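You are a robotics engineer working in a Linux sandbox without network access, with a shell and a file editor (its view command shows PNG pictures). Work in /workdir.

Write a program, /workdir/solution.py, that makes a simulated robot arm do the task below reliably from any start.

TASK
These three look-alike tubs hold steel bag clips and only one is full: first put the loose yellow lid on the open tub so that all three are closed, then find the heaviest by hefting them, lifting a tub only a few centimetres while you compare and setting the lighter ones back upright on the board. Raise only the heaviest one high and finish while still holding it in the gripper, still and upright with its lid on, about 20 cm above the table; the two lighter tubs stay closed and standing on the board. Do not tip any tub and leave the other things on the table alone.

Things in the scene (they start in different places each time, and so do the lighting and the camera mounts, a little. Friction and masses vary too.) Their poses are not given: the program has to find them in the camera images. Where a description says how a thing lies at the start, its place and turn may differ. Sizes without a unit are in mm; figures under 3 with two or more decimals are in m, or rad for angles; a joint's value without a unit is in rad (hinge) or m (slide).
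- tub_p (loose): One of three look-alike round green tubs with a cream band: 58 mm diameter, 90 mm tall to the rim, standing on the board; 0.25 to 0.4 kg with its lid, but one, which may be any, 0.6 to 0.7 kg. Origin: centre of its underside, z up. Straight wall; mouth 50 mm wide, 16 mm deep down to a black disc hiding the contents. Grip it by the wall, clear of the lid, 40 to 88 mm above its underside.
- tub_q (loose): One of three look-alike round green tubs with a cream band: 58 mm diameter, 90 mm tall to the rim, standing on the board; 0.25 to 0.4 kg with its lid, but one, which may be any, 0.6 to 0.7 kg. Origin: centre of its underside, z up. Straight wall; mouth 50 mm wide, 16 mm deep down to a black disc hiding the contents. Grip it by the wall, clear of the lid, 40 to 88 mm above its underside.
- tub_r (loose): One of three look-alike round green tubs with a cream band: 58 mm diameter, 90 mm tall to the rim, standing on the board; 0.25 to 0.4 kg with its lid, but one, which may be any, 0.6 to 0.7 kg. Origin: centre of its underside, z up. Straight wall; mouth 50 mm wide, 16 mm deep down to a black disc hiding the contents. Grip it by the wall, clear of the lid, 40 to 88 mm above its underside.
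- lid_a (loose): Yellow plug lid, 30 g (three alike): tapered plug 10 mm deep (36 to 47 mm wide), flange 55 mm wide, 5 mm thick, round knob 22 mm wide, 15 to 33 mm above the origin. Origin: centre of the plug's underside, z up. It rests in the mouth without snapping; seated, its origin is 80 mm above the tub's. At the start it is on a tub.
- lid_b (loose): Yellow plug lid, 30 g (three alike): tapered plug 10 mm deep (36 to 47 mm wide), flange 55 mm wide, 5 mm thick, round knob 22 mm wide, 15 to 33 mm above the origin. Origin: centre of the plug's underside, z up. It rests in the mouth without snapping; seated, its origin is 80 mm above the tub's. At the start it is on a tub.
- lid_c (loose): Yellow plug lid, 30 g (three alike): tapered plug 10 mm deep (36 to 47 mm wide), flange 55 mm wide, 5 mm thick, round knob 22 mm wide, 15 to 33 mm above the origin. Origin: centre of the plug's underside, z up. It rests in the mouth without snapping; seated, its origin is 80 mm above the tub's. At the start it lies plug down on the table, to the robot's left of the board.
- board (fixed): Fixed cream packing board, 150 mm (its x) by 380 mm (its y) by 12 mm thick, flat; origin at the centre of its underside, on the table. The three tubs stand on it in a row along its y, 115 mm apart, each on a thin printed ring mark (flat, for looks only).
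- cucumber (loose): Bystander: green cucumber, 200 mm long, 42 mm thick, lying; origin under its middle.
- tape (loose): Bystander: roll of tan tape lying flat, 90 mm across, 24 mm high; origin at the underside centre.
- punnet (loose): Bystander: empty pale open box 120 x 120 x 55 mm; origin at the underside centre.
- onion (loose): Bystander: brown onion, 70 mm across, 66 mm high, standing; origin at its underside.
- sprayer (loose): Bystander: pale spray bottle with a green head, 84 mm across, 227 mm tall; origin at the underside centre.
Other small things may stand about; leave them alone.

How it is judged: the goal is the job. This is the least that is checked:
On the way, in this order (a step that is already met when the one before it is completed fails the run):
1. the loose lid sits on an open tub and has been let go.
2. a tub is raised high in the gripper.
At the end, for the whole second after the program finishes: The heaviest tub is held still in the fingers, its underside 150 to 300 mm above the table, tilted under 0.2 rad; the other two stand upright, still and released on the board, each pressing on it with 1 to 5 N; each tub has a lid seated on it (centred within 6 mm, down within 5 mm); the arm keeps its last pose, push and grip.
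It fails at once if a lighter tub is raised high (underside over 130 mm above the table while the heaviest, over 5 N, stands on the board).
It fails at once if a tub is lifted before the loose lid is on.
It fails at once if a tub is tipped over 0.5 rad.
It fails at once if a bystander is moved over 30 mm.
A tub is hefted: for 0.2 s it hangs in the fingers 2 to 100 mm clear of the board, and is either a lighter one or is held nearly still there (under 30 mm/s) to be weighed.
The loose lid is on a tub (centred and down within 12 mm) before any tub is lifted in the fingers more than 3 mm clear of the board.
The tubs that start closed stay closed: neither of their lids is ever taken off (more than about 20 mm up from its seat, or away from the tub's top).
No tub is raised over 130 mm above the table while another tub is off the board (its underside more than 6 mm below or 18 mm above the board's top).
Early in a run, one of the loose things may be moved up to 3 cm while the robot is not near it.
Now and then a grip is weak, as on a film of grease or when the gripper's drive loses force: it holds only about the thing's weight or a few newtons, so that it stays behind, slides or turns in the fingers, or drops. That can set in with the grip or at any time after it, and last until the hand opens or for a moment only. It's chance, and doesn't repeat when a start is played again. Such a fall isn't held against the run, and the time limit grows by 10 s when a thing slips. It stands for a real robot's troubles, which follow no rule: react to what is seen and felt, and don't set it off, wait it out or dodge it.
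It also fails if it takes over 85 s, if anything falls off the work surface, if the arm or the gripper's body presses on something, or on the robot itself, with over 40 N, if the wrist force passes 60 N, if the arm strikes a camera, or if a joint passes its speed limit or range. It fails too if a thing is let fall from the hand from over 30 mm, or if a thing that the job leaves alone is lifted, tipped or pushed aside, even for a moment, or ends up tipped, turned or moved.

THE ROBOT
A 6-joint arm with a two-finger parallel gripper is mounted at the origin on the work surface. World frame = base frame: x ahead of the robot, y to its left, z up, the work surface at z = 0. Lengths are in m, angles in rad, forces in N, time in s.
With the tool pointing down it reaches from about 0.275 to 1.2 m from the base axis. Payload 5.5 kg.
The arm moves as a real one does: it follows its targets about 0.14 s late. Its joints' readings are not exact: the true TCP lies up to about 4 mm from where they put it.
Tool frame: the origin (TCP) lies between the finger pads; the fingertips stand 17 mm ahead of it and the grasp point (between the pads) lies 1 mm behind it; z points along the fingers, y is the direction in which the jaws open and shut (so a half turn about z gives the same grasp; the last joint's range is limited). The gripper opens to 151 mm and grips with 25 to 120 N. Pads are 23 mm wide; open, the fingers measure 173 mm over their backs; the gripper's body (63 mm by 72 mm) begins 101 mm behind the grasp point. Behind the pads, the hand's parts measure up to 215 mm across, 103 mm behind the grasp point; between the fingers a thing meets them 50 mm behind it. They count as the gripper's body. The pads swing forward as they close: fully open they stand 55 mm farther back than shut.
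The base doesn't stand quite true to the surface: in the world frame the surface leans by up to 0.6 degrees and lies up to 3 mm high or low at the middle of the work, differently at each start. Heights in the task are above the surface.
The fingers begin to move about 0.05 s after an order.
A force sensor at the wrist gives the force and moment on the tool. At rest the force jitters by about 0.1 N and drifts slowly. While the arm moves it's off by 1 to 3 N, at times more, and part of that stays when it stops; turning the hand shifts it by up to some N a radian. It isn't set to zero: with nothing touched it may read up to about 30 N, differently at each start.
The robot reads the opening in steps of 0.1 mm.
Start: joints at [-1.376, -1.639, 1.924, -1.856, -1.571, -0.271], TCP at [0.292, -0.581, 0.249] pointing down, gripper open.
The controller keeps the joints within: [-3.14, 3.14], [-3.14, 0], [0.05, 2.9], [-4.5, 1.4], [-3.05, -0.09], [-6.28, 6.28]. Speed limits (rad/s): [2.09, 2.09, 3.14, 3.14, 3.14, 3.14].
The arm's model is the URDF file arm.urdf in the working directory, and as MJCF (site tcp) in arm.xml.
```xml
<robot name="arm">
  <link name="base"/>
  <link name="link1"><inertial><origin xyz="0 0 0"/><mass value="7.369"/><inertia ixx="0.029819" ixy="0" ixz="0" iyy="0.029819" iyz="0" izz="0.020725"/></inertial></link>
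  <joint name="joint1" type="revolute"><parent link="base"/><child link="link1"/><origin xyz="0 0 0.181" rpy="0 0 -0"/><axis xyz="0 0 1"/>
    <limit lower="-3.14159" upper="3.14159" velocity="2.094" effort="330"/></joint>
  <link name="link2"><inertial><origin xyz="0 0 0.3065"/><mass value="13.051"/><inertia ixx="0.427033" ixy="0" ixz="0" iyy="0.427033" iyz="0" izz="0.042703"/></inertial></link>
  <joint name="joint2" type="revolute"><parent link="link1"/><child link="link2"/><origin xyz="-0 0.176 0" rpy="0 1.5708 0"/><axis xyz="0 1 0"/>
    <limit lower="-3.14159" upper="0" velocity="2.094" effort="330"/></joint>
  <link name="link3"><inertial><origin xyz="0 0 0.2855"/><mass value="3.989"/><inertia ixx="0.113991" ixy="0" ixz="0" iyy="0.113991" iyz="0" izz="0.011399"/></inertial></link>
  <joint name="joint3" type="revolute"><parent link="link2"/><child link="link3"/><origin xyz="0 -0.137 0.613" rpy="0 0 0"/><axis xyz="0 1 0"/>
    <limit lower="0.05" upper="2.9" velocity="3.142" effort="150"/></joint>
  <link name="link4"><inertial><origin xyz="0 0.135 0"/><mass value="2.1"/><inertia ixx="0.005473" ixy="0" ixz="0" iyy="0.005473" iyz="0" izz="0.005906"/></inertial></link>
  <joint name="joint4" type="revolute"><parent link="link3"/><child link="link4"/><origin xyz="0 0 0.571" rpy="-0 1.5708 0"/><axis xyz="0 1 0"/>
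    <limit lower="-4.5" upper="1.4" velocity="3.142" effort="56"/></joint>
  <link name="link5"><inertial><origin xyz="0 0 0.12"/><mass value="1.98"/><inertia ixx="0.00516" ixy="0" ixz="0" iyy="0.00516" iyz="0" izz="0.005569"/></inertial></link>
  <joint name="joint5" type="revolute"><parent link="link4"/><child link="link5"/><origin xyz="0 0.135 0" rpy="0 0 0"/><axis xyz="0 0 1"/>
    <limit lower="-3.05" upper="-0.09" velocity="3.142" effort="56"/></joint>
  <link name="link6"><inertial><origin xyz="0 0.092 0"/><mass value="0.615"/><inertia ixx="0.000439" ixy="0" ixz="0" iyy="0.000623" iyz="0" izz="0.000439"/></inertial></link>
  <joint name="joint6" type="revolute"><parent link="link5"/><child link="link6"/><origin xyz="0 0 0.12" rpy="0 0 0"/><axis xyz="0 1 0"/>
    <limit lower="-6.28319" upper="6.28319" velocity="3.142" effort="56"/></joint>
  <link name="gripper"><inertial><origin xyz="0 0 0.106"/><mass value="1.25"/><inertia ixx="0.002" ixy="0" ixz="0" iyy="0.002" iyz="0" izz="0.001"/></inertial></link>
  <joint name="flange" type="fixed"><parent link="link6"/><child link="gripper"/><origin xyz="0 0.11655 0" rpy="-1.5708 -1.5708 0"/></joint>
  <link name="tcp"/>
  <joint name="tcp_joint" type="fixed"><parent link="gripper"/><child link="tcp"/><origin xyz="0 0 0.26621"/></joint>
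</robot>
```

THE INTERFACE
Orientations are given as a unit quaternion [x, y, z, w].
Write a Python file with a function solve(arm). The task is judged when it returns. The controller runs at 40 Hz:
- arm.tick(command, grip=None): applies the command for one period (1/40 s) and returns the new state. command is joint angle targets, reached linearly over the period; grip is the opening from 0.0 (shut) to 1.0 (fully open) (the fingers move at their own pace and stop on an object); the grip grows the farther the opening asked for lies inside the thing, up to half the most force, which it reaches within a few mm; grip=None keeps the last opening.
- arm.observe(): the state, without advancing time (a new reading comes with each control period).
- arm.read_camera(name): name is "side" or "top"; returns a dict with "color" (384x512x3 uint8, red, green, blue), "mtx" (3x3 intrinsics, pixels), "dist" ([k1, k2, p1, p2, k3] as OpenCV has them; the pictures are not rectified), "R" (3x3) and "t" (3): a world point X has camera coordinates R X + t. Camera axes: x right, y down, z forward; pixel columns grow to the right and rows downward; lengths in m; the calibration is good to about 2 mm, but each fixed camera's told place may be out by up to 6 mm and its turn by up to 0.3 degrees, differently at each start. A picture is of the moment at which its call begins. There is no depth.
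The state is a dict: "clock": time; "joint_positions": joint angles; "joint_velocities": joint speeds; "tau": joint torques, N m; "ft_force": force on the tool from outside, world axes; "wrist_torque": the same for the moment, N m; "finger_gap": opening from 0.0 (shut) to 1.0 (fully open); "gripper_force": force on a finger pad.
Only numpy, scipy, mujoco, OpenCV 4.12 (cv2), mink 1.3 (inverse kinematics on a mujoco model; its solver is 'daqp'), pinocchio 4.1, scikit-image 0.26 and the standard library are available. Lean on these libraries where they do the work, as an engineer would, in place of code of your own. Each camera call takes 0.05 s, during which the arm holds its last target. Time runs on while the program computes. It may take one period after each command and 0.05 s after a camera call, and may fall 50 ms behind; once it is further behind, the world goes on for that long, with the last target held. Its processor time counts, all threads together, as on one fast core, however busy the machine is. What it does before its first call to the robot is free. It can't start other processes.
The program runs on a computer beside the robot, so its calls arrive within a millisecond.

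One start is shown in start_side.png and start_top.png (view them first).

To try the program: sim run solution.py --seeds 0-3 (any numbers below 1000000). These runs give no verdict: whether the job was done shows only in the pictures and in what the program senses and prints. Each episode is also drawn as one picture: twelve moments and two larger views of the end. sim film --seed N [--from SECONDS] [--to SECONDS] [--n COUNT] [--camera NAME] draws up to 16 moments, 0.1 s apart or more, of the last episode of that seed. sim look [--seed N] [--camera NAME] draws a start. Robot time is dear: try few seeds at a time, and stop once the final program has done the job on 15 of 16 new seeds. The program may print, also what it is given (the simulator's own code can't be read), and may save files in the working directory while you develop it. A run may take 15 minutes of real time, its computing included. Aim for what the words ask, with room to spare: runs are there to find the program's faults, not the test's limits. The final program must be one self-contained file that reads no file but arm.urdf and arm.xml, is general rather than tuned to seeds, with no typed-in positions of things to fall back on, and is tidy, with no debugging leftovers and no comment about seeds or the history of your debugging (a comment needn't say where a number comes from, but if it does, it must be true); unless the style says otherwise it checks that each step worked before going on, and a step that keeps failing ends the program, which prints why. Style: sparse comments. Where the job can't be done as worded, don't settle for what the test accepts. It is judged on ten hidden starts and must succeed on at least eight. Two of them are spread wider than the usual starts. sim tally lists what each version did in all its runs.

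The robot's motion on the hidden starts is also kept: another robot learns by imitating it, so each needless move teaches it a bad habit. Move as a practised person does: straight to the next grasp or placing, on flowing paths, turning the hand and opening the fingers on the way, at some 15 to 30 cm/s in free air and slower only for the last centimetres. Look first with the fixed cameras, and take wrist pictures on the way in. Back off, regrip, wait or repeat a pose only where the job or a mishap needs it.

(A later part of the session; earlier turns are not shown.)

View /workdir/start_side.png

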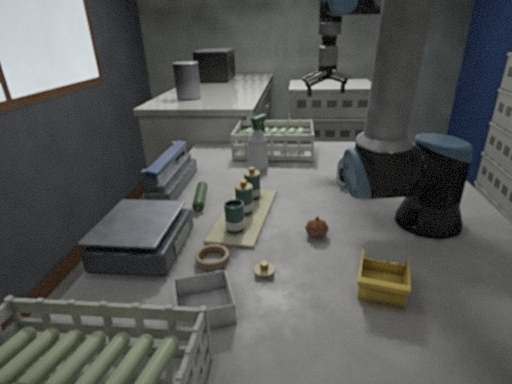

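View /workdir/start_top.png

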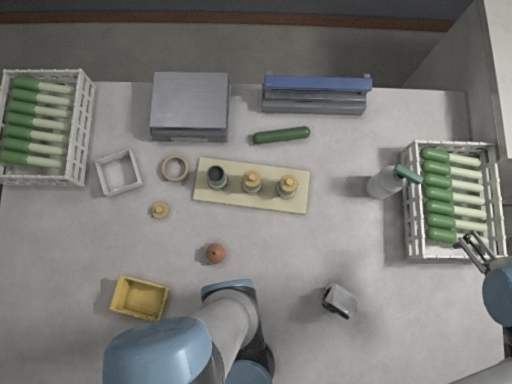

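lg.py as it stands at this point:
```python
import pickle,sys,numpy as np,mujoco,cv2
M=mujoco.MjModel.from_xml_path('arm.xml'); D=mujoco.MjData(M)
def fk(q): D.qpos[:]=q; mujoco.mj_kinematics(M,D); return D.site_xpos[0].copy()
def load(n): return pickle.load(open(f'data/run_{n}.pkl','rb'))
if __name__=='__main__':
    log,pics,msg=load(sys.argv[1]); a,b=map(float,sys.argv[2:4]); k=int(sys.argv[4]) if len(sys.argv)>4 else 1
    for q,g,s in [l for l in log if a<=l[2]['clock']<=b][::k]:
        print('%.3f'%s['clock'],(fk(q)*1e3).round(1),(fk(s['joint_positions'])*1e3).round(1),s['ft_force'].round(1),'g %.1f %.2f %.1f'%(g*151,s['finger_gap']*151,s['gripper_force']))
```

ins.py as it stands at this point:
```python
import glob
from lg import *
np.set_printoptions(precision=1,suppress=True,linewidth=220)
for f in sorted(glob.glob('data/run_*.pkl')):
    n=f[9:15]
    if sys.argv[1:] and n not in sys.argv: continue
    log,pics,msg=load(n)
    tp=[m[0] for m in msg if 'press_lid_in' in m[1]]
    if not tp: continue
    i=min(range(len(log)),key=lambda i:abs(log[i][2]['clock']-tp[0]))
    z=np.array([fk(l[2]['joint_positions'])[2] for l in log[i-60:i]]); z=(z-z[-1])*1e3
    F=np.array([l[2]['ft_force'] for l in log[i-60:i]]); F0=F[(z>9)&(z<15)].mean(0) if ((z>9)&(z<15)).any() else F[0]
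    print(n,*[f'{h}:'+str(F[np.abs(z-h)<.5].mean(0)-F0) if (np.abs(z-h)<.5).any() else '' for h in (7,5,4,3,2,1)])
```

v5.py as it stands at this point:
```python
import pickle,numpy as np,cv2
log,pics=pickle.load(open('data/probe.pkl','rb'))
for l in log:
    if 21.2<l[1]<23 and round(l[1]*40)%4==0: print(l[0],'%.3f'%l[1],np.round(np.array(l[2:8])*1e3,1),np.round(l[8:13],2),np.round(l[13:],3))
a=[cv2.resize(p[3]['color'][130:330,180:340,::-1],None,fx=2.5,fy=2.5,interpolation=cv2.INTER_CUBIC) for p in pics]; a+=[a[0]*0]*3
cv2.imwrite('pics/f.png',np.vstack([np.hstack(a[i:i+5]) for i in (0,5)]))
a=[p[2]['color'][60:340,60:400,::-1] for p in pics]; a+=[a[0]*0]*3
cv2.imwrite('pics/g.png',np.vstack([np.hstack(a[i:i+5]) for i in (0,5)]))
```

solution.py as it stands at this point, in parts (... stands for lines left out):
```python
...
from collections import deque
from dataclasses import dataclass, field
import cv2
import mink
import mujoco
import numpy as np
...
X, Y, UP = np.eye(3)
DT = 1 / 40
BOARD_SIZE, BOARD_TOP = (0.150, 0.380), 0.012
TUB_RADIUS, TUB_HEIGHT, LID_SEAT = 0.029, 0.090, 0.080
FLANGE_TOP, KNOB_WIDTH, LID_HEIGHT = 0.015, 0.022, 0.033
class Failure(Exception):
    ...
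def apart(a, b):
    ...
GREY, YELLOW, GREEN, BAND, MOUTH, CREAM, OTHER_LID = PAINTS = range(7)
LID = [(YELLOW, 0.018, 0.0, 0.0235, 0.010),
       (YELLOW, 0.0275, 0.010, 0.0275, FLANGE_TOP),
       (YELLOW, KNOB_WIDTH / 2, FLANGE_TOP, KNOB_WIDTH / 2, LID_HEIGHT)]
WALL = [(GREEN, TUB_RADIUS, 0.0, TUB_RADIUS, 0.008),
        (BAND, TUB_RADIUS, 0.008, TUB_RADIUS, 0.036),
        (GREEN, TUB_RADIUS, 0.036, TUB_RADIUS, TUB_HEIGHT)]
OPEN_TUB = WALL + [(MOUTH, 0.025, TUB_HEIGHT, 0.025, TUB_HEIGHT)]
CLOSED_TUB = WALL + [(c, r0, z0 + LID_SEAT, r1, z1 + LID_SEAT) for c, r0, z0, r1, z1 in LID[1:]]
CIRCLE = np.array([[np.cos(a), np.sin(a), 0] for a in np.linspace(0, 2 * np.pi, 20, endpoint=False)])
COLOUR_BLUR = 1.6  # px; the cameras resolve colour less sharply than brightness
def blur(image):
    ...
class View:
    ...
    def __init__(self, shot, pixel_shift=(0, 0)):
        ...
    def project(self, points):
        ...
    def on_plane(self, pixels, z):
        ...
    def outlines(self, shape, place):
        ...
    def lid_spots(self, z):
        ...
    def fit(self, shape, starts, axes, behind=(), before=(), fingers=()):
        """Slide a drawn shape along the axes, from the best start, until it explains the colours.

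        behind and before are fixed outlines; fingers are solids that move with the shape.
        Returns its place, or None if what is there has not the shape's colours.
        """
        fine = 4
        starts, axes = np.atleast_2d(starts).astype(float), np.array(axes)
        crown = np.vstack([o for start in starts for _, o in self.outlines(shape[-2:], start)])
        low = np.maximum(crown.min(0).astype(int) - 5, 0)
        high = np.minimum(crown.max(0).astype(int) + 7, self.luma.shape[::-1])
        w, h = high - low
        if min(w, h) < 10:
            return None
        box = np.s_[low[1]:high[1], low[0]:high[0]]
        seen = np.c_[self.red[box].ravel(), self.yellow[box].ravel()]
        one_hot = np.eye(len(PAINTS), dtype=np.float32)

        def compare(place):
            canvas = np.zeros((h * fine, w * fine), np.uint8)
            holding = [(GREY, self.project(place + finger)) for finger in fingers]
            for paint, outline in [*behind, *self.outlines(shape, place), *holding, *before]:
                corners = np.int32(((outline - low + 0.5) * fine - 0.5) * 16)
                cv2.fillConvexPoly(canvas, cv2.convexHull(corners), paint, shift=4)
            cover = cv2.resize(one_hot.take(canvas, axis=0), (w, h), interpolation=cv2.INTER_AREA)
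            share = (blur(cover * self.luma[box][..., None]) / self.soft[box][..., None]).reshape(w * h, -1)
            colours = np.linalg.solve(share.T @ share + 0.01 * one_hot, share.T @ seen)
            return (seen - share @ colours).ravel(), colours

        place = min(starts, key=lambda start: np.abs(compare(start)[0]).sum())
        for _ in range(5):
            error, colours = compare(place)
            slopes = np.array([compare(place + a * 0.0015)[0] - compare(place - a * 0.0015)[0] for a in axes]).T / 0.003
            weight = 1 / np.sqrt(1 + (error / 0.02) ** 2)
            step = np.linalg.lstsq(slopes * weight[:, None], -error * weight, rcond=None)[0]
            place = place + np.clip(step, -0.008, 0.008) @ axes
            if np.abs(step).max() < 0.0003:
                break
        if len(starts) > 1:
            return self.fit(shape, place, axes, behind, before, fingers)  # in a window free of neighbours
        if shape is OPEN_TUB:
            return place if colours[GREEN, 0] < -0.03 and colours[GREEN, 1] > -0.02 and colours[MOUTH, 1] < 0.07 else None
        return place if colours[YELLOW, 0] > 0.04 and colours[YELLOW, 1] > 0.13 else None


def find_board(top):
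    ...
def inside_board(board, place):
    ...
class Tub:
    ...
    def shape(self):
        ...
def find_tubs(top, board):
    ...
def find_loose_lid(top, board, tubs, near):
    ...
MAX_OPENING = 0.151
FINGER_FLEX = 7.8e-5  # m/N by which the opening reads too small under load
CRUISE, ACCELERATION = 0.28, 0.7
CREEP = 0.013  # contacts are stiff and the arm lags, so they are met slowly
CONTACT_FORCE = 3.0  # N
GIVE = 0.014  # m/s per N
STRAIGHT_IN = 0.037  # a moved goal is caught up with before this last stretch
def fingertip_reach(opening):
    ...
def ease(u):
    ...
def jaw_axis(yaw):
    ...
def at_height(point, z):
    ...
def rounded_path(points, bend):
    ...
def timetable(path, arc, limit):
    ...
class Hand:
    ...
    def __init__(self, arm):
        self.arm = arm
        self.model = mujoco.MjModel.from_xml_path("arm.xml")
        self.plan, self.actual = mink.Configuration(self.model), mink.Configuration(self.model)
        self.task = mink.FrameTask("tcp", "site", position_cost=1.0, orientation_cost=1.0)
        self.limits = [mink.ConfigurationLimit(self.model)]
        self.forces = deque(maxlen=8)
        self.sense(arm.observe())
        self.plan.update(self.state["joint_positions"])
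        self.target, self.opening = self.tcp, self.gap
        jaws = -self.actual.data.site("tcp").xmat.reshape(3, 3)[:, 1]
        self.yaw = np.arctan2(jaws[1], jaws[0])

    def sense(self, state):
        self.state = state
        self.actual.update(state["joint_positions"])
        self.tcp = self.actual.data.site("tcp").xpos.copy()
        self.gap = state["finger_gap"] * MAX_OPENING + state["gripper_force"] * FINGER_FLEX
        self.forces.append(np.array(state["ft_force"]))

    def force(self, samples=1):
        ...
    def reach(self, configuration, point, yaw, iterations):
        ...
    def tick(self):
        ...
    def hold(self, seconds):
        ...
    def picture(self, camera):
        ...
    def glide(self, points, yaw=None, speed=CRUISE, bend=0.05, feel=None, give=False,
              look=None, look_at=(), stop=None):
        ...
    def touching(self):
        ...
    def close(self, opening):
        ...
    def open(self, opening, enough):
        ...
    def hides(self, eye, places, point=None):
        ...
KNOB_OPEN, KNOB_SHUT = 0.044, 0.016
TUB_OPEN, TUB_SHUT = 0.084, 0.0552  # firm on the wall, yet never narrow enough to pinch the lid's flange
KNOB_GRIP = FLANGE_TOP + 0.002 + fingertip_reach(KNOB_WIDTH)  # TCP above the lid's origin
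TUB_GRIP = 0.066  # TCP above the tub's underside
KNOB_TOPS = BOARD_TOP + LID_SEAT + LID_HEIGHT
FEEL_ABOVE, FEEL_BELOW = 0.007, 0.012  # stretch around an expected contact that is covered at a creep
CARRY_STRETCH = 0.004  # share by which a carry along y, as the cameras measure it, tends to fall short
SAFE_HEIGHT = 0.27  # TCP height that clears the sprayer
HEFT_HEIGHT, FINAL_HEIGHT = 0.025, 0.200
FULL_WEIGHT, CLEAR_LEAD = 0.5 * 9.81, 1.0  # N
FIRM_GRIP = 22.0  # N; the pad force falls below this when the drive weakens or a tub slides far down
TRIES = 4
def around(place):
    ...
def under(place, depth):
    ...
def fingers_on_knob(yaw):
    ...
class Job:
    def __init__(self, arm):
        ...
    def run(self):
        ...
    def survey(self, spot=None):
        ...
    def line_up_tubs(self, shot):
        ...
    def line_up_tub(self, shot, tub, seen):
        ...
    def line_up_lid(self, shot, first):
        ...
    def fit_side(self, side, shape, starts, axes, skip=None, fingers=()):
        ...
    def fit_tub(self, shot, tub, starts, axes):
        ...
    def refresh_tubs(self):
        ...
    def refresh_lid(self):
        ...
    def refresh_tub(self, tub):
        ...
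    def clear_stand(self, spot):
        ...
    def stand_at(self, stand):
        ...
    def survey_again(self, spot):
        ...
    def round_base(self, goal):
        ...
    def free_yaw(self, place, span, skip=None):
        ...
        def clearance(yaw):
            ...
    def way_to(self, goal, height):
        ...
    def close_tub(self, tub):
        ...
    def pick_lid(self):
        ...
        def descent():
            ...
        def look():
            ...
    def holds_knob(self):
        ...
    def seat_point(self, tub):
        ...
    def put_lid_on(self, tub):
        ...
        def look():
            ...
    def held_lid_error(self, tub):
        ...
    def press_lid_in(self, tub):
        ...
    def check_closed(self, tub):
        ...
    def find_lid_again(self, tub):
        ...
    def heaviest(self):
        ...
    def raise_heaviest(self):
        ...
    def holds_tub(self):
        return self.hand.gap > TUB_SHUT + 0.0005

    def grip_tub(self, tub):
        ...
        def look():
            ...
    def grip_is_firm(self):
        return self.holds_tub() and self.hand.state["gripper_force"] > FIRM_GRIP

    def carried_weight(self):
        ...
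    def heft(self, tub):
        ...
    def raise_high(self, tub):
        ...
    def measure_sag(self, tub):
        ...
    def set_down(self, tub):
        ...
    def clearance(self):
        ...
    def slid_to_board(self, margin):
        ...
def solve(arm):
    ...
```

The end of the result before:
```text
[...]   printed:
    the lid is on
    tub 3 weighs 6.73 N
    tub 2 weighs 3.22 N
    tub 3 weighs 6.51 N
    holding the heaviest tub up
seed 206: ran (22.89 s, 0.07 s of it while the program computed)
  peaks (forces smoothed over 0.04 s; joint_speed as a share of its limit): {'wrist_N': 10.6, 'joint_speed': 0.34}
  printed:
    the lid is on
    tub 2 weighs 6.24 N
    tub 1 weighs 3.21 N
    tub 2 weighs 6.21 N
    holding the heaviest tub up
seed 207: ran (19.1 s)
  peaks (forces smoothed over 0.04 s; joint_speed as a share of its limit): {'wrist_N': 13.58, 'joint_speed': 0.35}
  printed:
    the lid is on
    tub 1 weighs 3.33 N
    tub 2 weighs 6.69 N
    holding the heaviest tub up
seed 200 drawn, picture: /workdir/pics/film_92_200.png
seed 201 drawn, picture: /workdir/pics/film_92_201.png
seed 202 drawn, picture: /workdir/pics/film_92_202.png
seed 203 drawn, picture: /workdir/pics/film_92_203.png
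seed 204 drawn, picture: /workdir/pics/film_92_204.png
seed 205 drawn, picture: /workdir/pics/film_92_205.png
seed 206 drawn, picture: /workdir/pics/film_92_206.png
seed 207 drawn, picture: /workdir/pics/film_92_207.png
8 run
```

```bash
cd /workdir; python - <<'E'
import glob
from lg import *
for f in sorted(glob.glob('data/run_*.pkl')):
    log,_,msg=load(f[9:15])
    for t,a in msg:
        if 'weighs' in str(a[0]) or 'holding' in str(a[0]):
            g=[round(l[2]['gripper_force']) for l in log if t-1.1<l[2]['clock']<=t]
            if min(g[-32:])<24: print(f,t,a,g)
E
cat > ends.py <<'E'
import sys,glob,cv2,numpy as np
T=[]
for s in range(int(sys.argv[1]),int(sys.argv[2])+1):
    im=cv2.imread(sorted(glob.glob(f'pics/film_*_{s}.png'),key=lambda f:int(f.split('_')[1]))[-1])
    a=cv2.resize(im[675+80:675+340,600+190:600+400],None,fx=1.6,fy=1.6,interpolation=cv2.INTER_CUBIC); cv2.putText(a,str(s),(4,20),0,.7,(0,0,255),2); T.append(a)
k=4 if len(T)<=8 else 6; T+=[T[0]*0]*(-len(T)%k)
cv2.imwrite('pics/f.png',np.vstack([np.hstack(T[i:i+k]) for i in range(0,len(T),k)]))
E
python ends.py 200 207
```

View /workdir/pics/f.png

```text
data/run_b93ef6.pkl 18.025 ('tub 2 weighs 2.56 N',) [0, 0, 0, 0, 0, 0, 0, 33, 62, 62, 62, 62, 62, 63, 63, 64, 64, 64, 64, 64, 64, 64, 64, 64, 64, 64, 64, 64, 64, 64, 64, 64, 64, 64, 64, 64, 64, 64, 64, 64, 64, 62, 8, 28, 29]
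```

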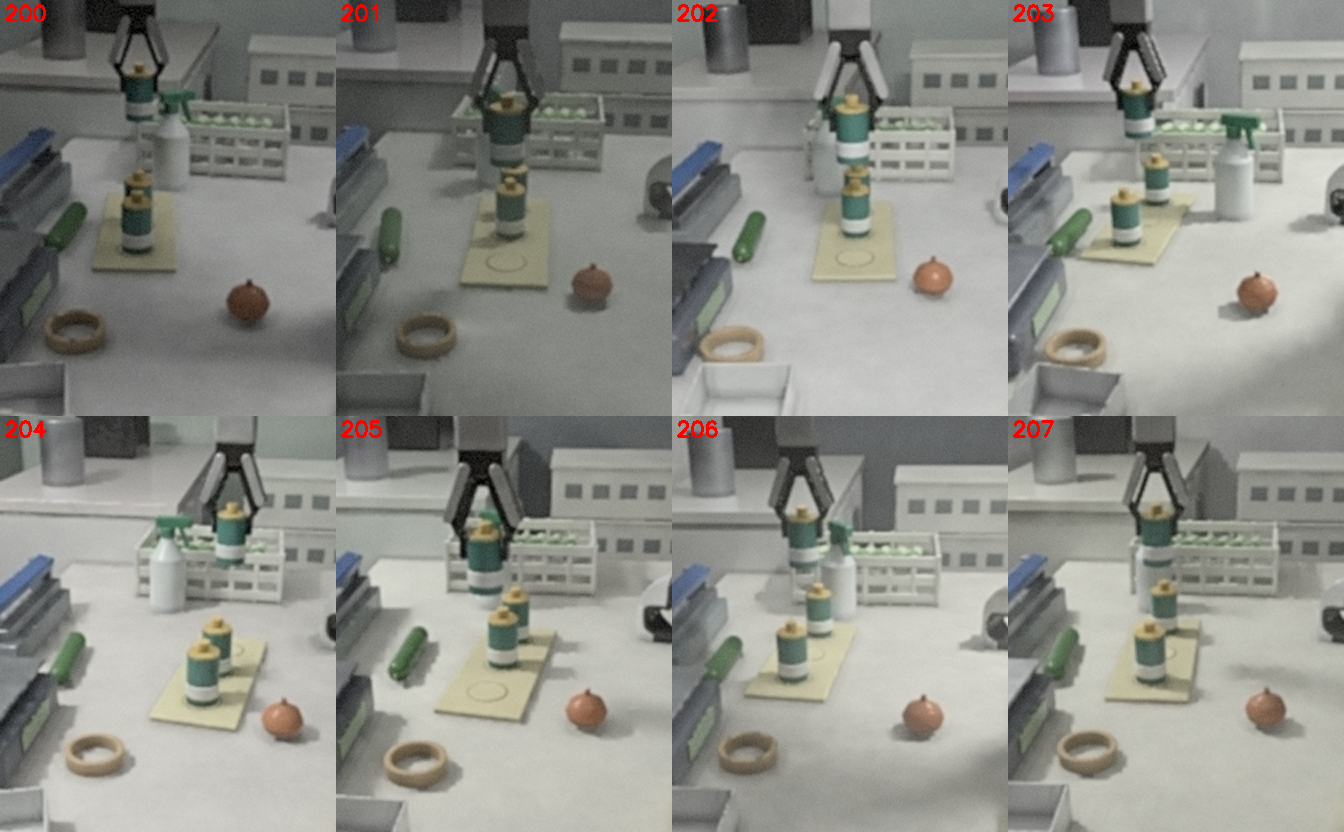

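```bash
cd /workdir; python - <<'E'
import glob
from lg import *
for f in sorted(glob.glob('data/run_*.pkl')):
    log,_,msg=load(f[9:15]); seg=[]
    for l in log+[(0,1,None)]:
        if abs(l[1]*151-55.2)<.1: seg.append(l[2])
        elif seg:
            g=np.array([s['gripper_force'] for s in seg])[10:]
            if len(g)>20 and g.max()>45: print(f[9:15],len(g)/40,g[::12].round().astype(int),round(g[-1]),'maxdrop %.0f'%-np.diff(g).min(),'mingap %.1f'%min(s['finger_gap']*151+s['gripper_force']*.078 for s in seg))
            seg=[]
E
```

```text
09d356 1.7 [62 64 64 64 64 64] 65 maxdrop 0 mingap 60.4
09d356 1.85 [63 64 64 64 64 64 65] 65 maxdrop 0 mingap 60.8
09d356 2.525 [62 64 64 64 64 64 64 64 64] 64 maxdrop 0 mingap 60.4
38796b 1.925 [62 44 44 44 44 44 44] 45 maxdrop 24 mingap 59.8
38796b 1.5 [58 58 58 58 28] 30 maxdrop 32 mingap 58.0
38796b 2.575 [51 52 52 52 52 52 52 52 52] 52 maxdrop 0 mingap 58.7
3d7bf5 1.775 [50 51 51 51 51 51] 51 maxdrop 0 mingap 58.8
4037e1 0.9 [55 26 20] 20 maxdrop 28 mingap 57.3
4037e1 2.525 [61 33 33 33 33 33 33 33 33] 33 maxdrop 37 mingap 58.3
4c2b89 1.85 [61 62 62 62 62 62 63] 63 maxdrop 0 mingap 59.8
4c2b89 2.375 [61 62 62 62 62 62 62 62] 62 maxdrop 0 mingap 59.9
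5747b3 1.725 [61 64 64 64 64 64] 65 maxdrop 0 mingap 60.2
638c73 1.825 [62 64 64 64 64 64 65] 65 maxdrop 0 mingap 60.4
65cef6 1.725 [62 64 64 64 64 64] 65 maxdrop 0 mingap 60.3
89d622 1.85 [62 64 64 64 64 64 64] 65 maxdrop 0 mingap 60.8
89d622 2.425 [62 37 37 37 37 37 37 37 37] 37 maxdrop 25 mingap 59.0
acd191 1.875 [61 62 62 62 62 62 62] 63 maxdrop 0 mingap 59.9
acd191 1.775 [62 64 64 64 64 64] 64 maxdrop 0 mingap 60.6
acd191 2.525 [62 64 64 64 64 64 64 64 64] 64 maxdrop 0 mingap 60.4
b537cd 2.425 [47 48 48 48 48 48 48 48 48] 48 maxdrop 0 mingap 58.3
b73089 2.0 [54 55 55 55 55 55 55] 56 maxdrop 0 mingap 59.0
b73089 1.975 [62 64 64 64 64 64 64] 65 maxdrop 0 mingap 60.6
b73089 4.075 [54  6  5  5  6  6  5  5  5  5  5  5  5  5] 5 maxdrop 27 mingap 56.7
b93ef6 1.8 [62 64 64 29 29 29] 30 maxdrop 54 mingap 56.9
d32ed1 1.925 [45 46 46 46 46 46 46] 47 maxdrop 0 mingap 58.0
d9b12f 1.8 [62 64 64 64 64 64] 65 maxdrop 0 mingap 60.3
fa84d0 1.95 [58 58 58 58 58 58 58] 59 maxdrop 0 mingap 59.5
fa84d0 2.425 [62 64 64 64 64 64 64 64 64] 64 maxdrop 0 mingap 60.7
```

```bash
cd /workdir; python - <<'E'
s=open('solution.py').read()
def rep(a,b):
    global s
    assert s.count(a)==1,(a,s.count(a)); s=s.replace(a,b)
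rep("            return place if colours[GREEN, 0] < -0.03 and colours[GREEN, 1] > -0.02 and colours[MOUTH, 1] < 0.07 else None\n        return place if colours[YELLOW, 0] > 0.04 and colours[YELLOW, 1] > 0.13 else None\n",
"            matches = red[GREEN] < -0.03 and yellow[GREEN] > -0.02 and yellow[MOUTH] < 0.07\n        else:\n            matches = red[YELLOW] > 0.04 and yellow[YELLOW] > 0.13\n        return place if matches else None\n")
rep("        if shape is OPEN_TUB:\n","        red, yellow = colours.T\n        if shape is OPEN_TUB:\n")
rep("        self.forces = deque(maxlen=8)\n","        self.forces = deque(maxlen=8)\n        self.grips = deque(maxlen=3)  # (gap, pad force); a few, since both dip for an instant when a tub settles\n")
rep("        self.forces.append(np.array","        self.grips.append((self.gap, state[\"gripper_force\"]))\n        self.forces.append(np.array")
rep("return self.hand.gap > TUB_SHUT + 0.0005","return max(gap for gap, _ in self.hand.grips) > TUB_SHUT + 0.0005")
rep('self.hand.state["gripper_force"] > FIRM_GRIP',"max(force for _, force in self.hand.grips) > FIRM_GRIP")
open('solution.py','w').write(s)
E
awk 'length>120' solution.py; sed -n 1,175p solution.py | head -60; sim run solution.py --seeds 300-307 | grep -v -e drawn -e printed | sed 's/peaks.*: {/{/'
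```

```text
"""Lid the open tub, heft the tubs to find the full one, and hold that one up.

Lengths are in metres. Things are placed in the frame the top camera reports;
Job.offset carries such a place into the frame of the arm's joint readings.
"""
from collections import deque
from dataclasses import dataclass, field

import cv2
import mink
import mujoco
import numpy as np

cv2.setNumThreads(1)

X, Y, UP = np.eye(3)
DT = 1 / 40

BOARD_SIZE, BOARD_TOP = (0.150, 0.380), 0.012
TUB_RADIUS, TUB_HEIGHT, LID_SEAT = 0.029, 0.090, 0.080
FLANGE_TOP, KNOB_WIDTH, LID_HEIGHT = 0.015, 0.022, 0.033


class Failure(Exception):
    """A step that cannot be completed."""


def apart(a, b):
    return np.linalg.norm((a - b)[:2])


# ---------------------------------------------------------------- seeing

# A shape is a stack of frusta: (paint, lower radius, lower z, upper radius, upper z).
GREY, YELLOW, GREEN, BAND, MOUTH, CREAM, OTHER_LID = PAINTS = range(7)
LID = [(YELLOW, 0.018, 0.0, 0.0235, 0.010),
       (YELLOW, 0.0275, 0.010, 0.0275, FLANGE_TOP),
       (YELLOW, KNOB_WIDTH / 2, FLANGE_TOP, KNOB_WIDTH / 2, LID_HEIGHT)]
WALL = [(GREEN, TUB_RADIUS, 0.0, TUB_RADIUS, 0.008),
        (BAND, TUB_RADIUS, 0.008, TUB_RADIUS, 0.036),
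        (GREEN, TUB_RADIUS, 0.036, TUB_RADIUS, TUB_HEIGHT)]
OPEN_TUB = WALL + [(MOUTH, 0.025, TUB_HEIGHT, 0.025, TUB_HEIGHT)]
CLOSED_TUB = WALL + [(c, r0, z0 + LID_SEAT, r1, z1 + LID_SEAT) for c, r0, z0, r1, z1 in LID[1:]]
CIRCLE = np.array([[np.cos(a), np.sin(a), 0] for a in np.linspace(0, 2 * np.pi, 20, endpoint=False)])
COLOUR_BLUR = 1.6  # px; the cameras resolve colour less sharply than brightness


def blur(image):
    return cv2.GaussianBlur(image, (0, 0), COLOUR_BLUR)


class View:
    """One picture, white-balanced on the table and split into brightness and shadow-free colour."""

    def __init__(self, shot, pixel_shift=(0, 0)):
        self.K, self.dist, self.R, self.t = (np.array(shot[k], float) for k in ("mtx", "dist", "R", "t"))
        self.K[:2, 2] += pixel_shift
        self.rvec = cv2.Rodrigues(self.R)[0]
        self.eye = -self.R.T @ self.t
        r, g, b = (c.astype(np.float32) + 1 for c in cv2.split(np.asarray(shot["color"])))
seed 300: ran (17.82 s)
  {'wrist_N': 15.31, 'joint_speed': 0.34}
    the lid is on
    tub 2 weighs 3.37 N
    tub 1 weighs 6.40 N
    holding the heaviest tub up
seed 301: ran (17.92 s, 0.07 s of it while the program computed)
  {'wrist_N': 13.56, 'joint_speed': 0.31}
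    the lid is on
    tub 2 weighs 2.79 N
    tub 3 weighs 6.59 N
    holding the heaviest tub up
seed 302: ran (18.56 s, 0.06 s of it while the program computed)
  {'wrist_N': 15.23, 'joint_speed': 0.34}
    the lid is on
    tub 1 weighs 3.15 N
    tub 2 weighs 6.32 N
    holding the heaviest tub up
seed 303: ran (19.07 s)
  {'wrist_N': 13.77, 'joint_speed': 0.3}
    the lid is on
    tub 2 weighs 2.82 N
    the tub slipped in the fingers
    tub 1 weighs 6.30 N
    holding the heaviest tub up
seed 304: ran (20.42 s)
  {'wrist_N': 11.54, 'joint_speed': 0.4}
    the lid is on
    the tub slipped in the fingers
    tub 1 weighs 3.25 N
    tub 2 weighs 6.44 N
    holding the heaviest tub up
seed 305: ran (22.45 s)
  {'wrist_N': 16.0, 'joint_speed': 0.32}
    the lid is on
    tub 1 weighs 3.65 N
    tub 2 weighs 2.81 N
    tub 3 weighs 6.39 N
    holding the heaviest tub up
seed 306: ran (22.62 s, 0.07 s of it while the program computed)
  {'wrist_N': 13.53, 'joint_speed': 0.36}
    the lid is on
    tub 2 weighs 6.34 N
    tub 1 weighs 2.96 N
    tub 2 weighs 6.38 N
    holding the heaviest tub up
seed 307: ran (22.3 s)
  {'wrist_N': 13.05, 'joint_speed': 0.38}
    the lid is on
    tub 1 weighs 3.35 N
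    tub 2 weighs 3.04 N
    tub 3 weighs 6.14 N
    holding the heaviest tub up
8 run
```

```bash
cd /workdir; sim run solution.py --seeds 308-315 | grep -v -e drawn -e printed | sed 's/peaks.*: {/{/'; python ends.py 300 315
```

View /workdir/pics/f.png

```text
seed 308: ran (21.72 s)
  {'wrist_N': 13.74, 'joint_speed': 0.35}
    the lid is on
    tub 1 weighs 2.36 N
    tub 2 weighs 2.81 N
    tub 3 weighs 6.57 N
    holding the heaviest tub up
seed 309: ran (19.67 s)
  {'wrist_N': 14.69, 'joint_speed': 0.31}
    the lid is on
    tub 3 weighs 3.09 N
    the tub slipped in the fingers
    tub 2 weighs 6.51 N
    holding the heaviest tub up
seed 310: ran (22.4 s)
  {'wrist_N': 14.69, 'joint_speed': 0.37}
    the lid is on
    tub 3 weighs 3.36 N
    tub 2 weighs 3.08 N
    tub 1 weighs 6.22 N
    holding the heaviest tub up
seed 311: ran (22.95 s, 0.05 s of it while the program computed)
  {'wrist_N': 13.98, 'joint_speed': 0.33}
    the lid is on
    tub 1 weighs 2.89 N
    tub 2 weighs 2.82 N
    tub 3 weighs 6.57 N
    holding the heaviest tub up
seed 312: ran (18.1 s)
  {'wrist_N': 13.27, 'joint_speed': 0.3}
    the lid is on
    tub 3 weighs 3.49 N
    tub 2 weighs 5.86 N
    holding the heaviest tub up
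seed 313: ran (21.17 s, 0.07 s of it while the program computed)
  {'wrist_N': 13.13, 'joint_speed': 0.33}
    the lid is on
    tub 3 weighs 6.13 N
    tub 2 weighs 2.95 N
    tub 3 weighs 5.98 N
    holding the heaviest tub up
seed 314: ran (22.6 s)
  {'wrist_N': 15.19, 'joint_speed': 0.3}
    the lid is on
    tub 2 weighs 6.71 N
    tub 1 weighs 3.09 N
    tub 2 weighs 6.47 N
    holding the heaviest tub up
seed 315: ran (21.55 s)
  {'wrist_N': 12.88, 'joint_speed': 0.33}
    the lid is on
    tub 2 weighs 6.21 N
    tub 1 weighs 2.79 N
    tub 2 weighs 6.01 N
    holding the heaviest tub up
8 run
```

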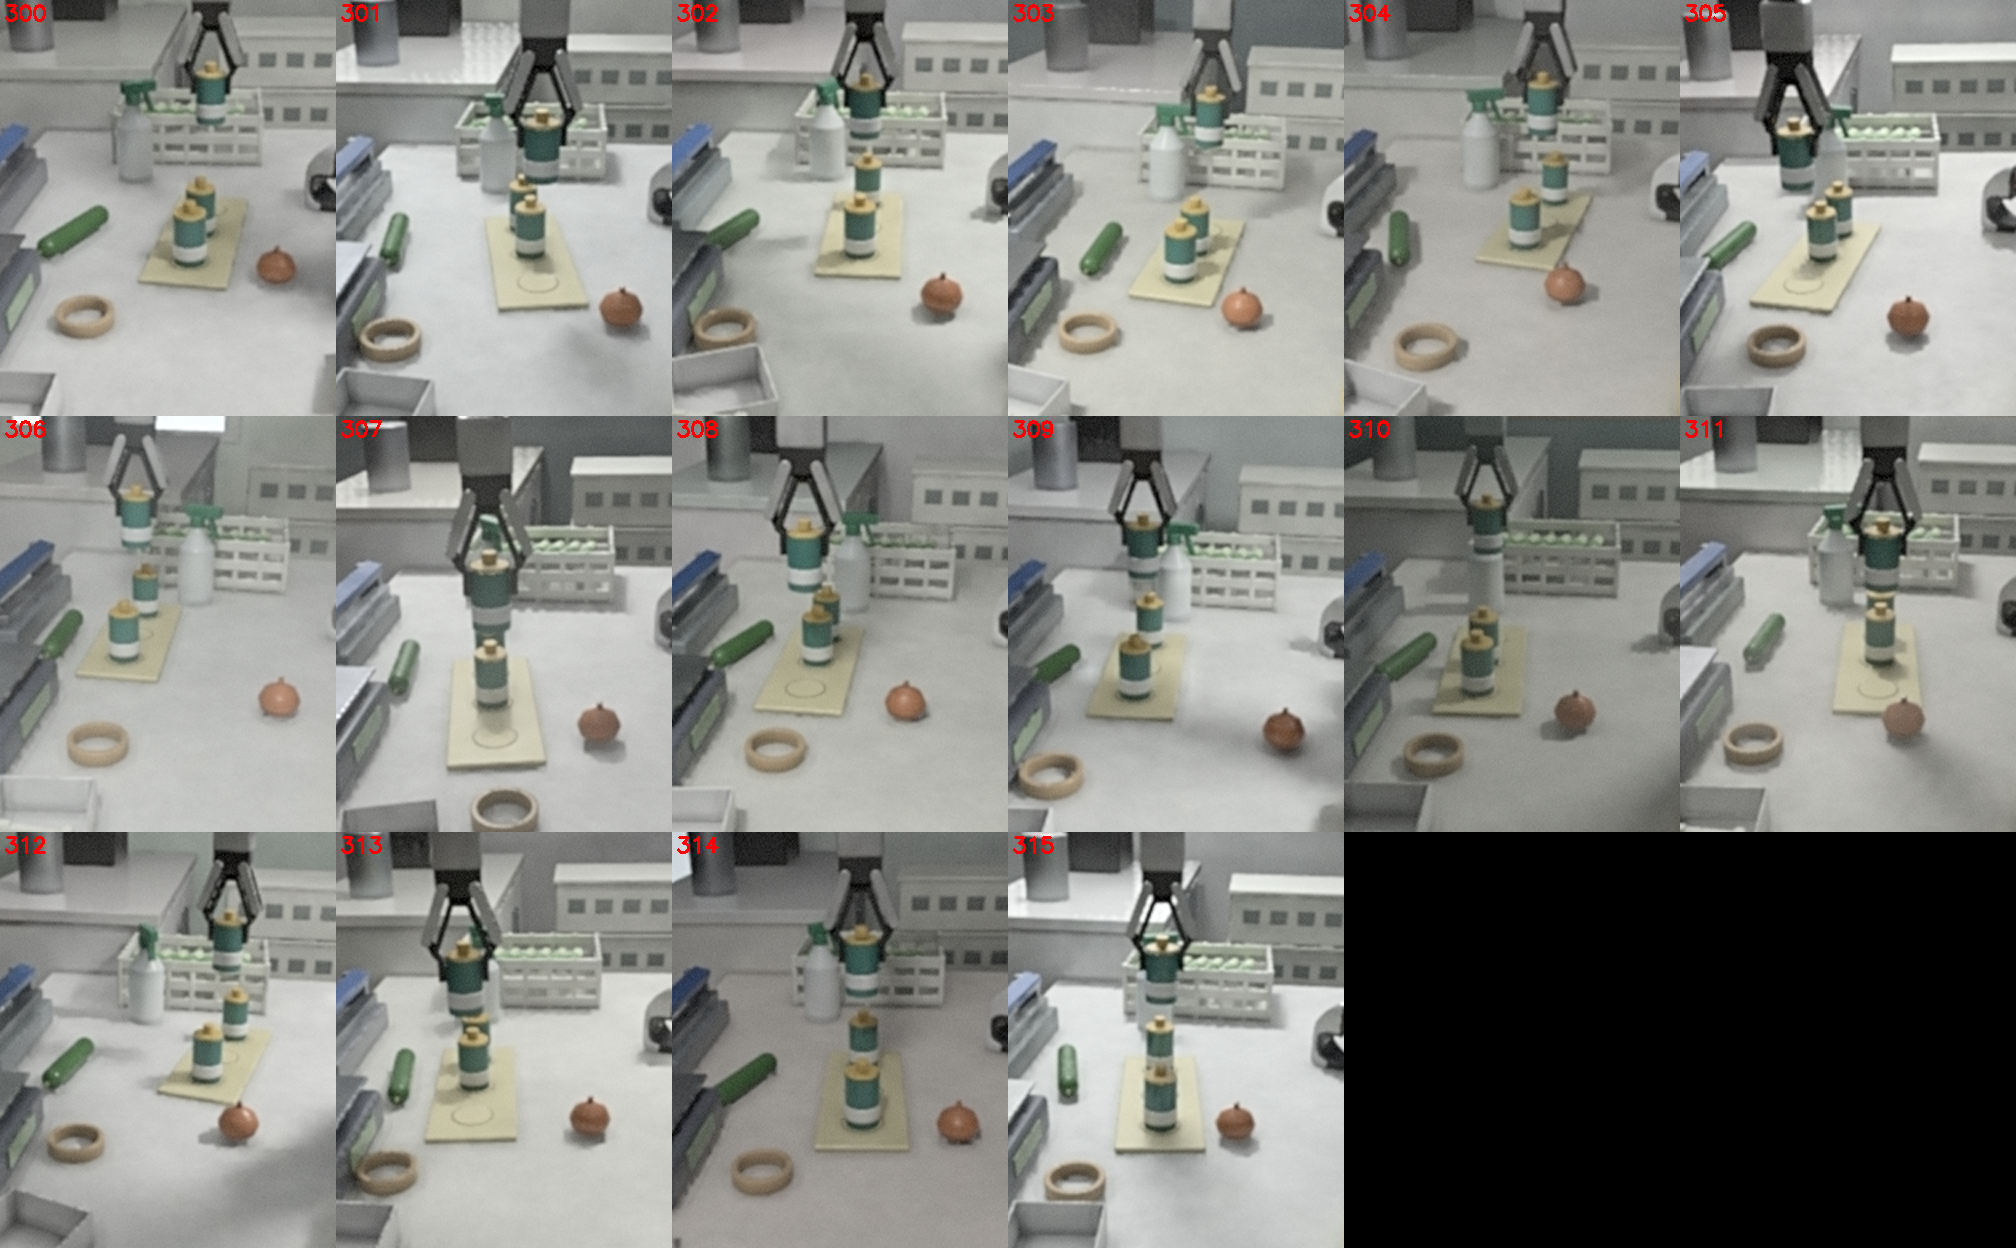

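```bash
cd /workdir; python - <<'E'
import glob,cv2,numpy as np
T=[]
for s in range(300,316):
    im=cv2.imread(glob.glob(f'pics/film_*_{s}.png')[0]); a=cv2.cvtColor(im[:225,:300],6); b=cv2.cvtColor(im[450:675,900:],6)
    T.append(cv2.resize(np.dstack([b,b,a])[70:215,50:240],None,fx=2.4,fy=2.4,interpolation=cv2.INTER_CUBIC))
cv2.imwrite('pics/g.png',np.vstack([np.hstack(T[i:i+4]) for i in range(0,16,4)]))
E
f=$(sim film --seed 303 --from 12.6 --to 16.2 --n 12 --camera side | cut -d' ' -f2); python - <<E
import cv2,numpy as np
im=cv2.imread('$f'); W=im.shape[1]//4; H=W*3//4
T=[cv2.resize(im[i//4*H:,i%4*W:][int(H*.28):int(H*.64),int(W*.40):int(W*.62)],None,fx=4,fy=4,interpolation=cv2.INTER_CUBIC) for i in range(12)]
cv2.imwrite('pics/f.png',np.vstack([np.hstack(T[:6]),np.hstack(T[6:])]))
E
sim tally | tail -30; mkdir -p dev; mv v*.py cap.* probe.py per.py st.py rp.py lg.py gr.py pv.py ins.py ends.py dev.py *.txt *.sh data dev/; ls
```

View /workdir/pics/g.png

View /workdir/pics/f.png

```text
versions 1-1: 8 runs
version 2, probe.py: 1 runs, on seeds 0; peak wrist force 61 N, highest fall 0 mm, largest shift of a thing to be left alone 0 mm
version 3, probe.py: 1 runs, on seeds 0; peak wrist force 64 N, highest fall 42 mm, largest shift of a thing to be left alone 6 mm
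version 4, dev.py: 2 runs, on seeds 0-1; peak wrist force 12 N, highest fall 0 mm, largest shift of a thing to be left alone 0 mm
version 5, dev.py: 3 runs, on seeds 0-2; peak wrist force 16 N, highest fall 14 mm, largest shift of a thing to be left alone 186 mm
version 6, dev.py: 6 runs, on seeds 3-8; peak wrist force 15 N, highest fall 0 mm, largest shift of a thing to be left alone 187 mm
version 7, dev.py: 10 runs, on seeds 9-18; peak wrist force 14 N, highest fall 40 mm, largest shift of a thing to be left alone 187 mm
version 8, cap.py: 40 runs, on seeds 100-139; peak wrist force 0 N, highest fall 0 mm, largest shift of a thing to be left alone 0 mm
version 9, dev.py: 8 runs, on seeds 0-7; peak wrist force 20 N, highest fall 126 mm, largest shift of a thing to be left alone 188 mm
version 10, dev.py: 2 runs, on seeds 3,11; peak wrist force 18 N, highest fall 0 mm, largest shift of a thing to be left alone 186 mm
version 11, dev.py: 3 runs, on seeds 5,17-18; peak wrist force 13 N, highest fall 0 mm, largest shift of a thing to be left alone 187 mm
version 12, solution.py: 8 runs, on seeds 200-207; peak wrist force 17 N, highest fall 0 mm, largest shift of a thing to be left alone 186 mm
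version 13, solution.py as it stands: 16 runs, on seeds 300-315; peak wrist force 16 N, highest fall 0 mm, largest shift of a thing to be left alone 187 mm
arm.urdf
arm.xml
dev
pics
solution.py
start_side.png
start_top.png
mv: cannot stat 'cap.txt': No such file or directory
```

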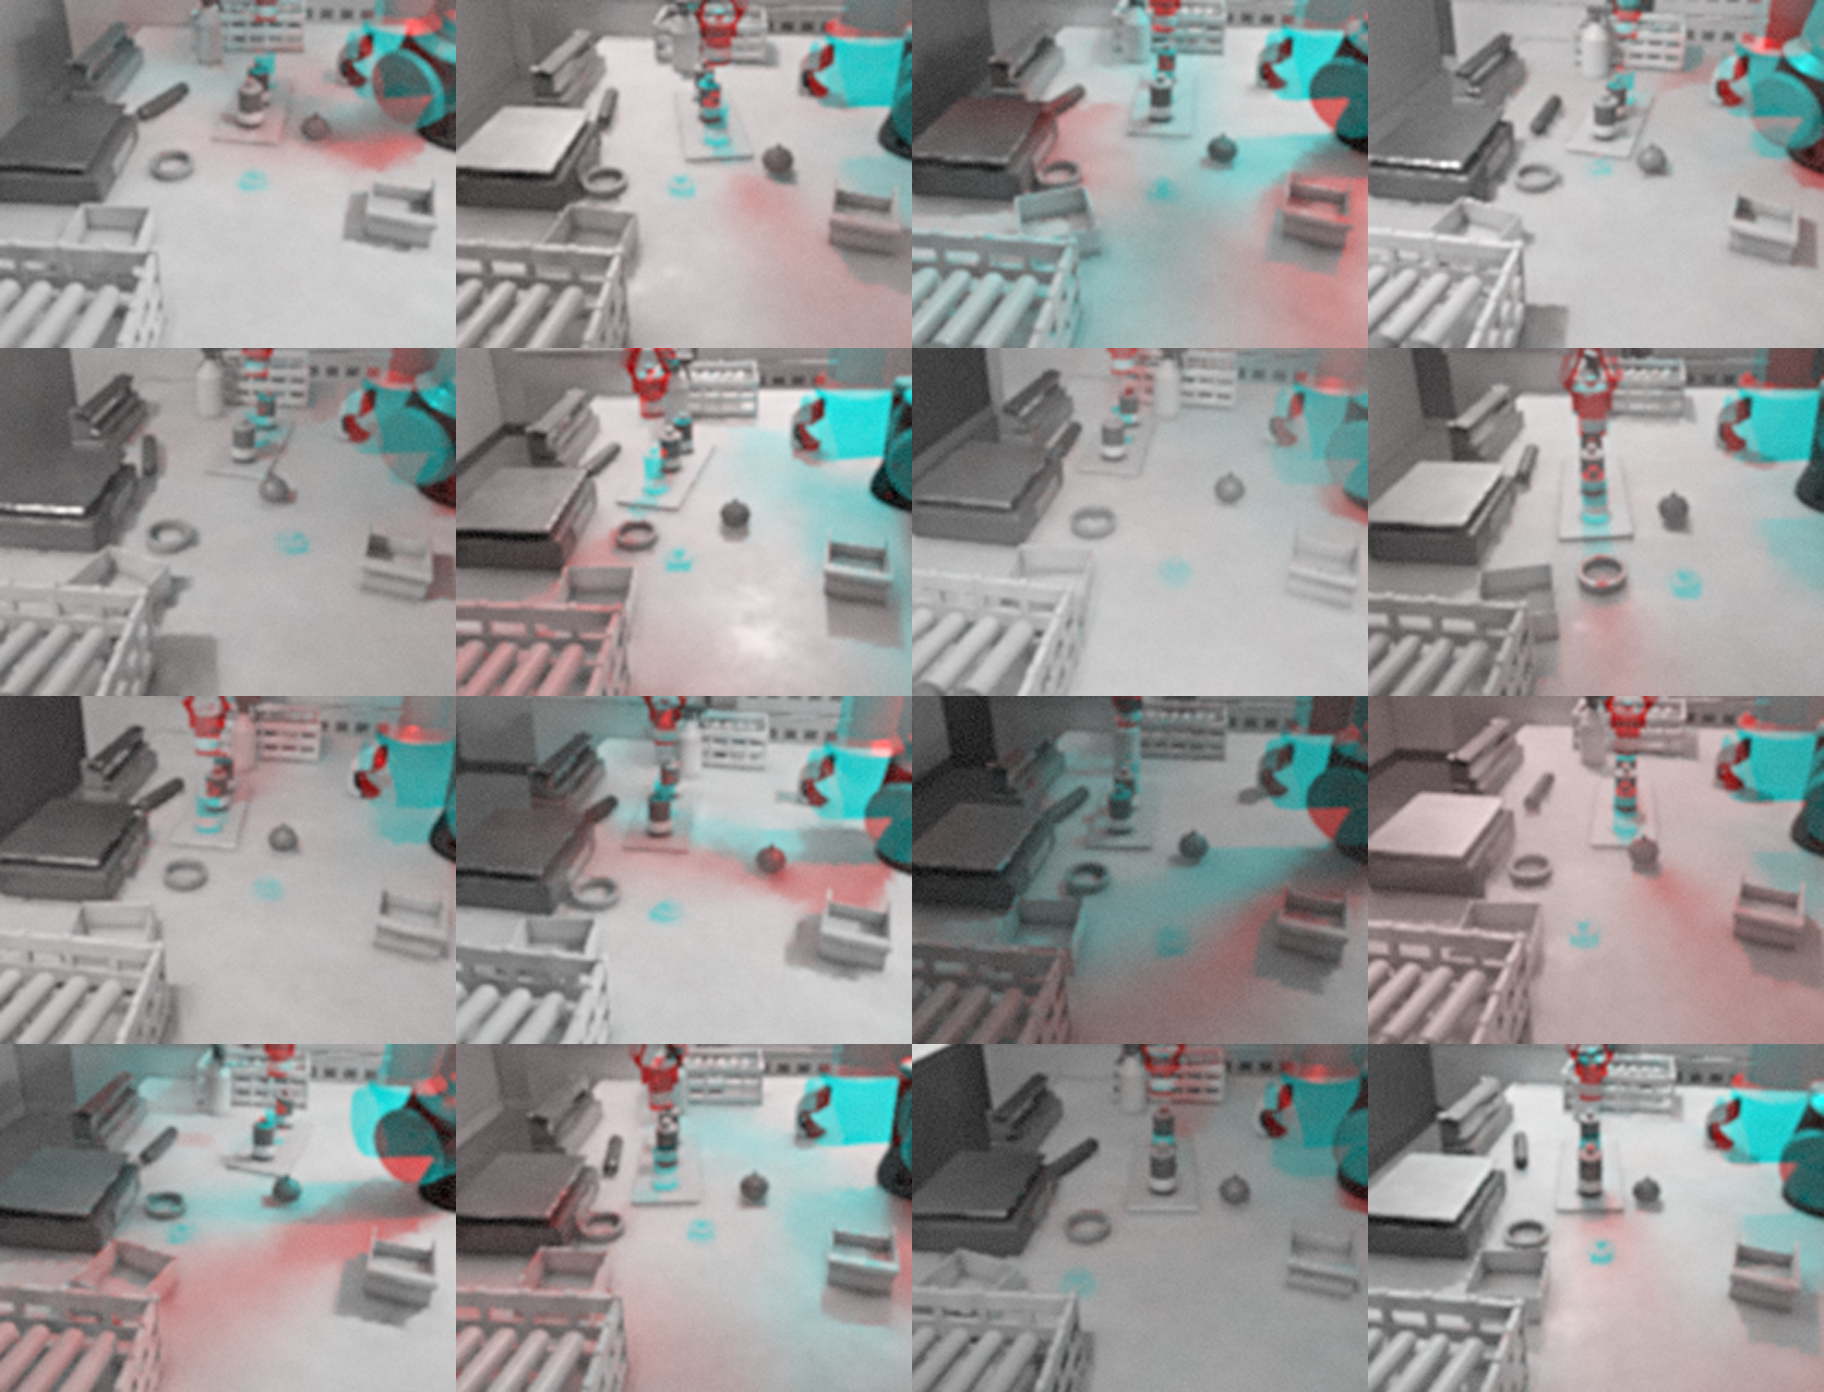

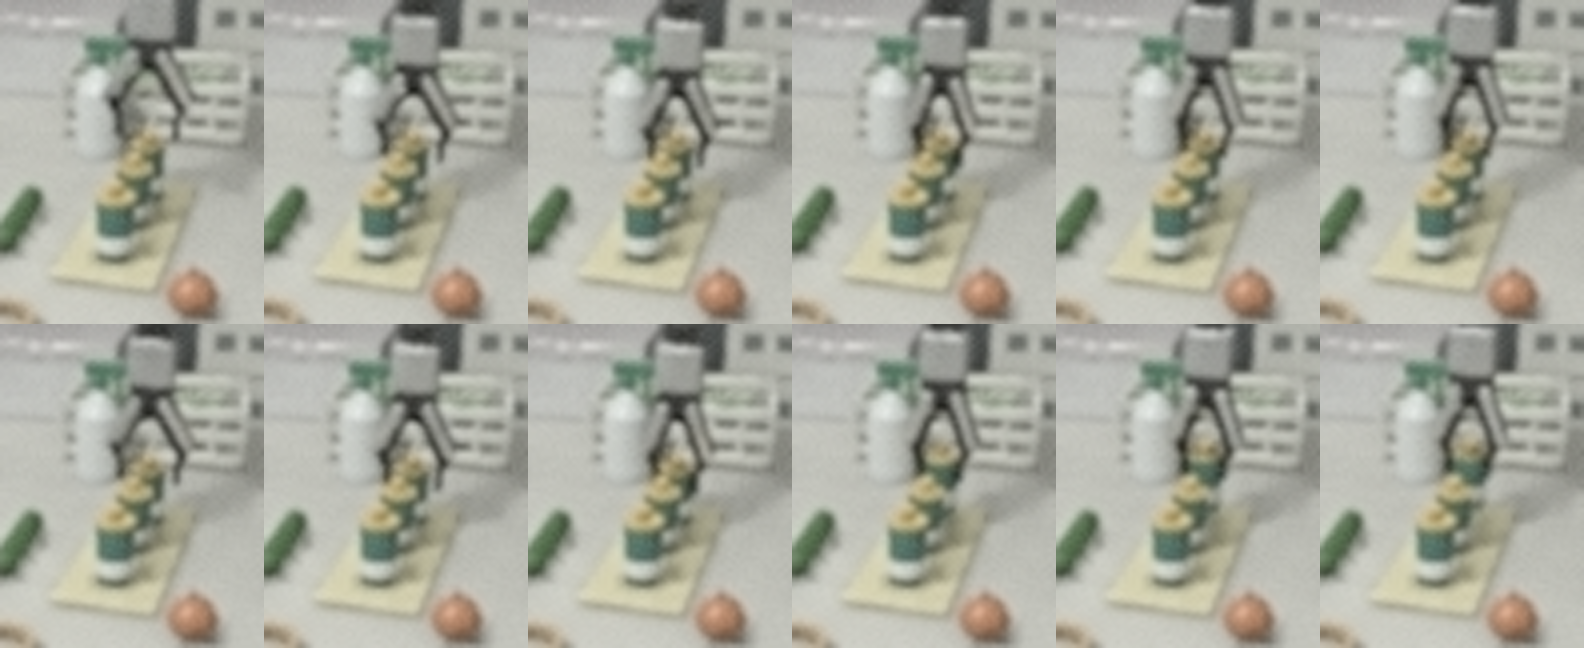

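```bash
cd /workdir; (cat solution.py; echo "# separate tally entry") > dev/check.py; sim run dev/check.py --seeds 313 | grep -v drawn; sim tally | tail -2
```

```text
seed 313: ran (21.12 s)
  peaks (forces smoothed over 0.04 s; joint_speed as a share of its limit): {'wrist_N': 13.54, 'joint_speed': 0.33}
  printed:
    the lid is on
    tub 3 weighs 6.07 N
    tub 2 weighs 2.97 N
    tub 3 weighs 6.03 N
    holding the heaviest tub up
1 run
version 13, solution.py as it stands: 16 runs, on seeds 300-315; peak wrist force 16 N, highest fall 0 mm, largest shift of a thing to be left alone 187 mm
version 14, dev/check.py: 1 runs, on seeds 313; peak wrist force 14 N, highest fall 0 mm, largest shift of a thing to be left alone 186 mm
```

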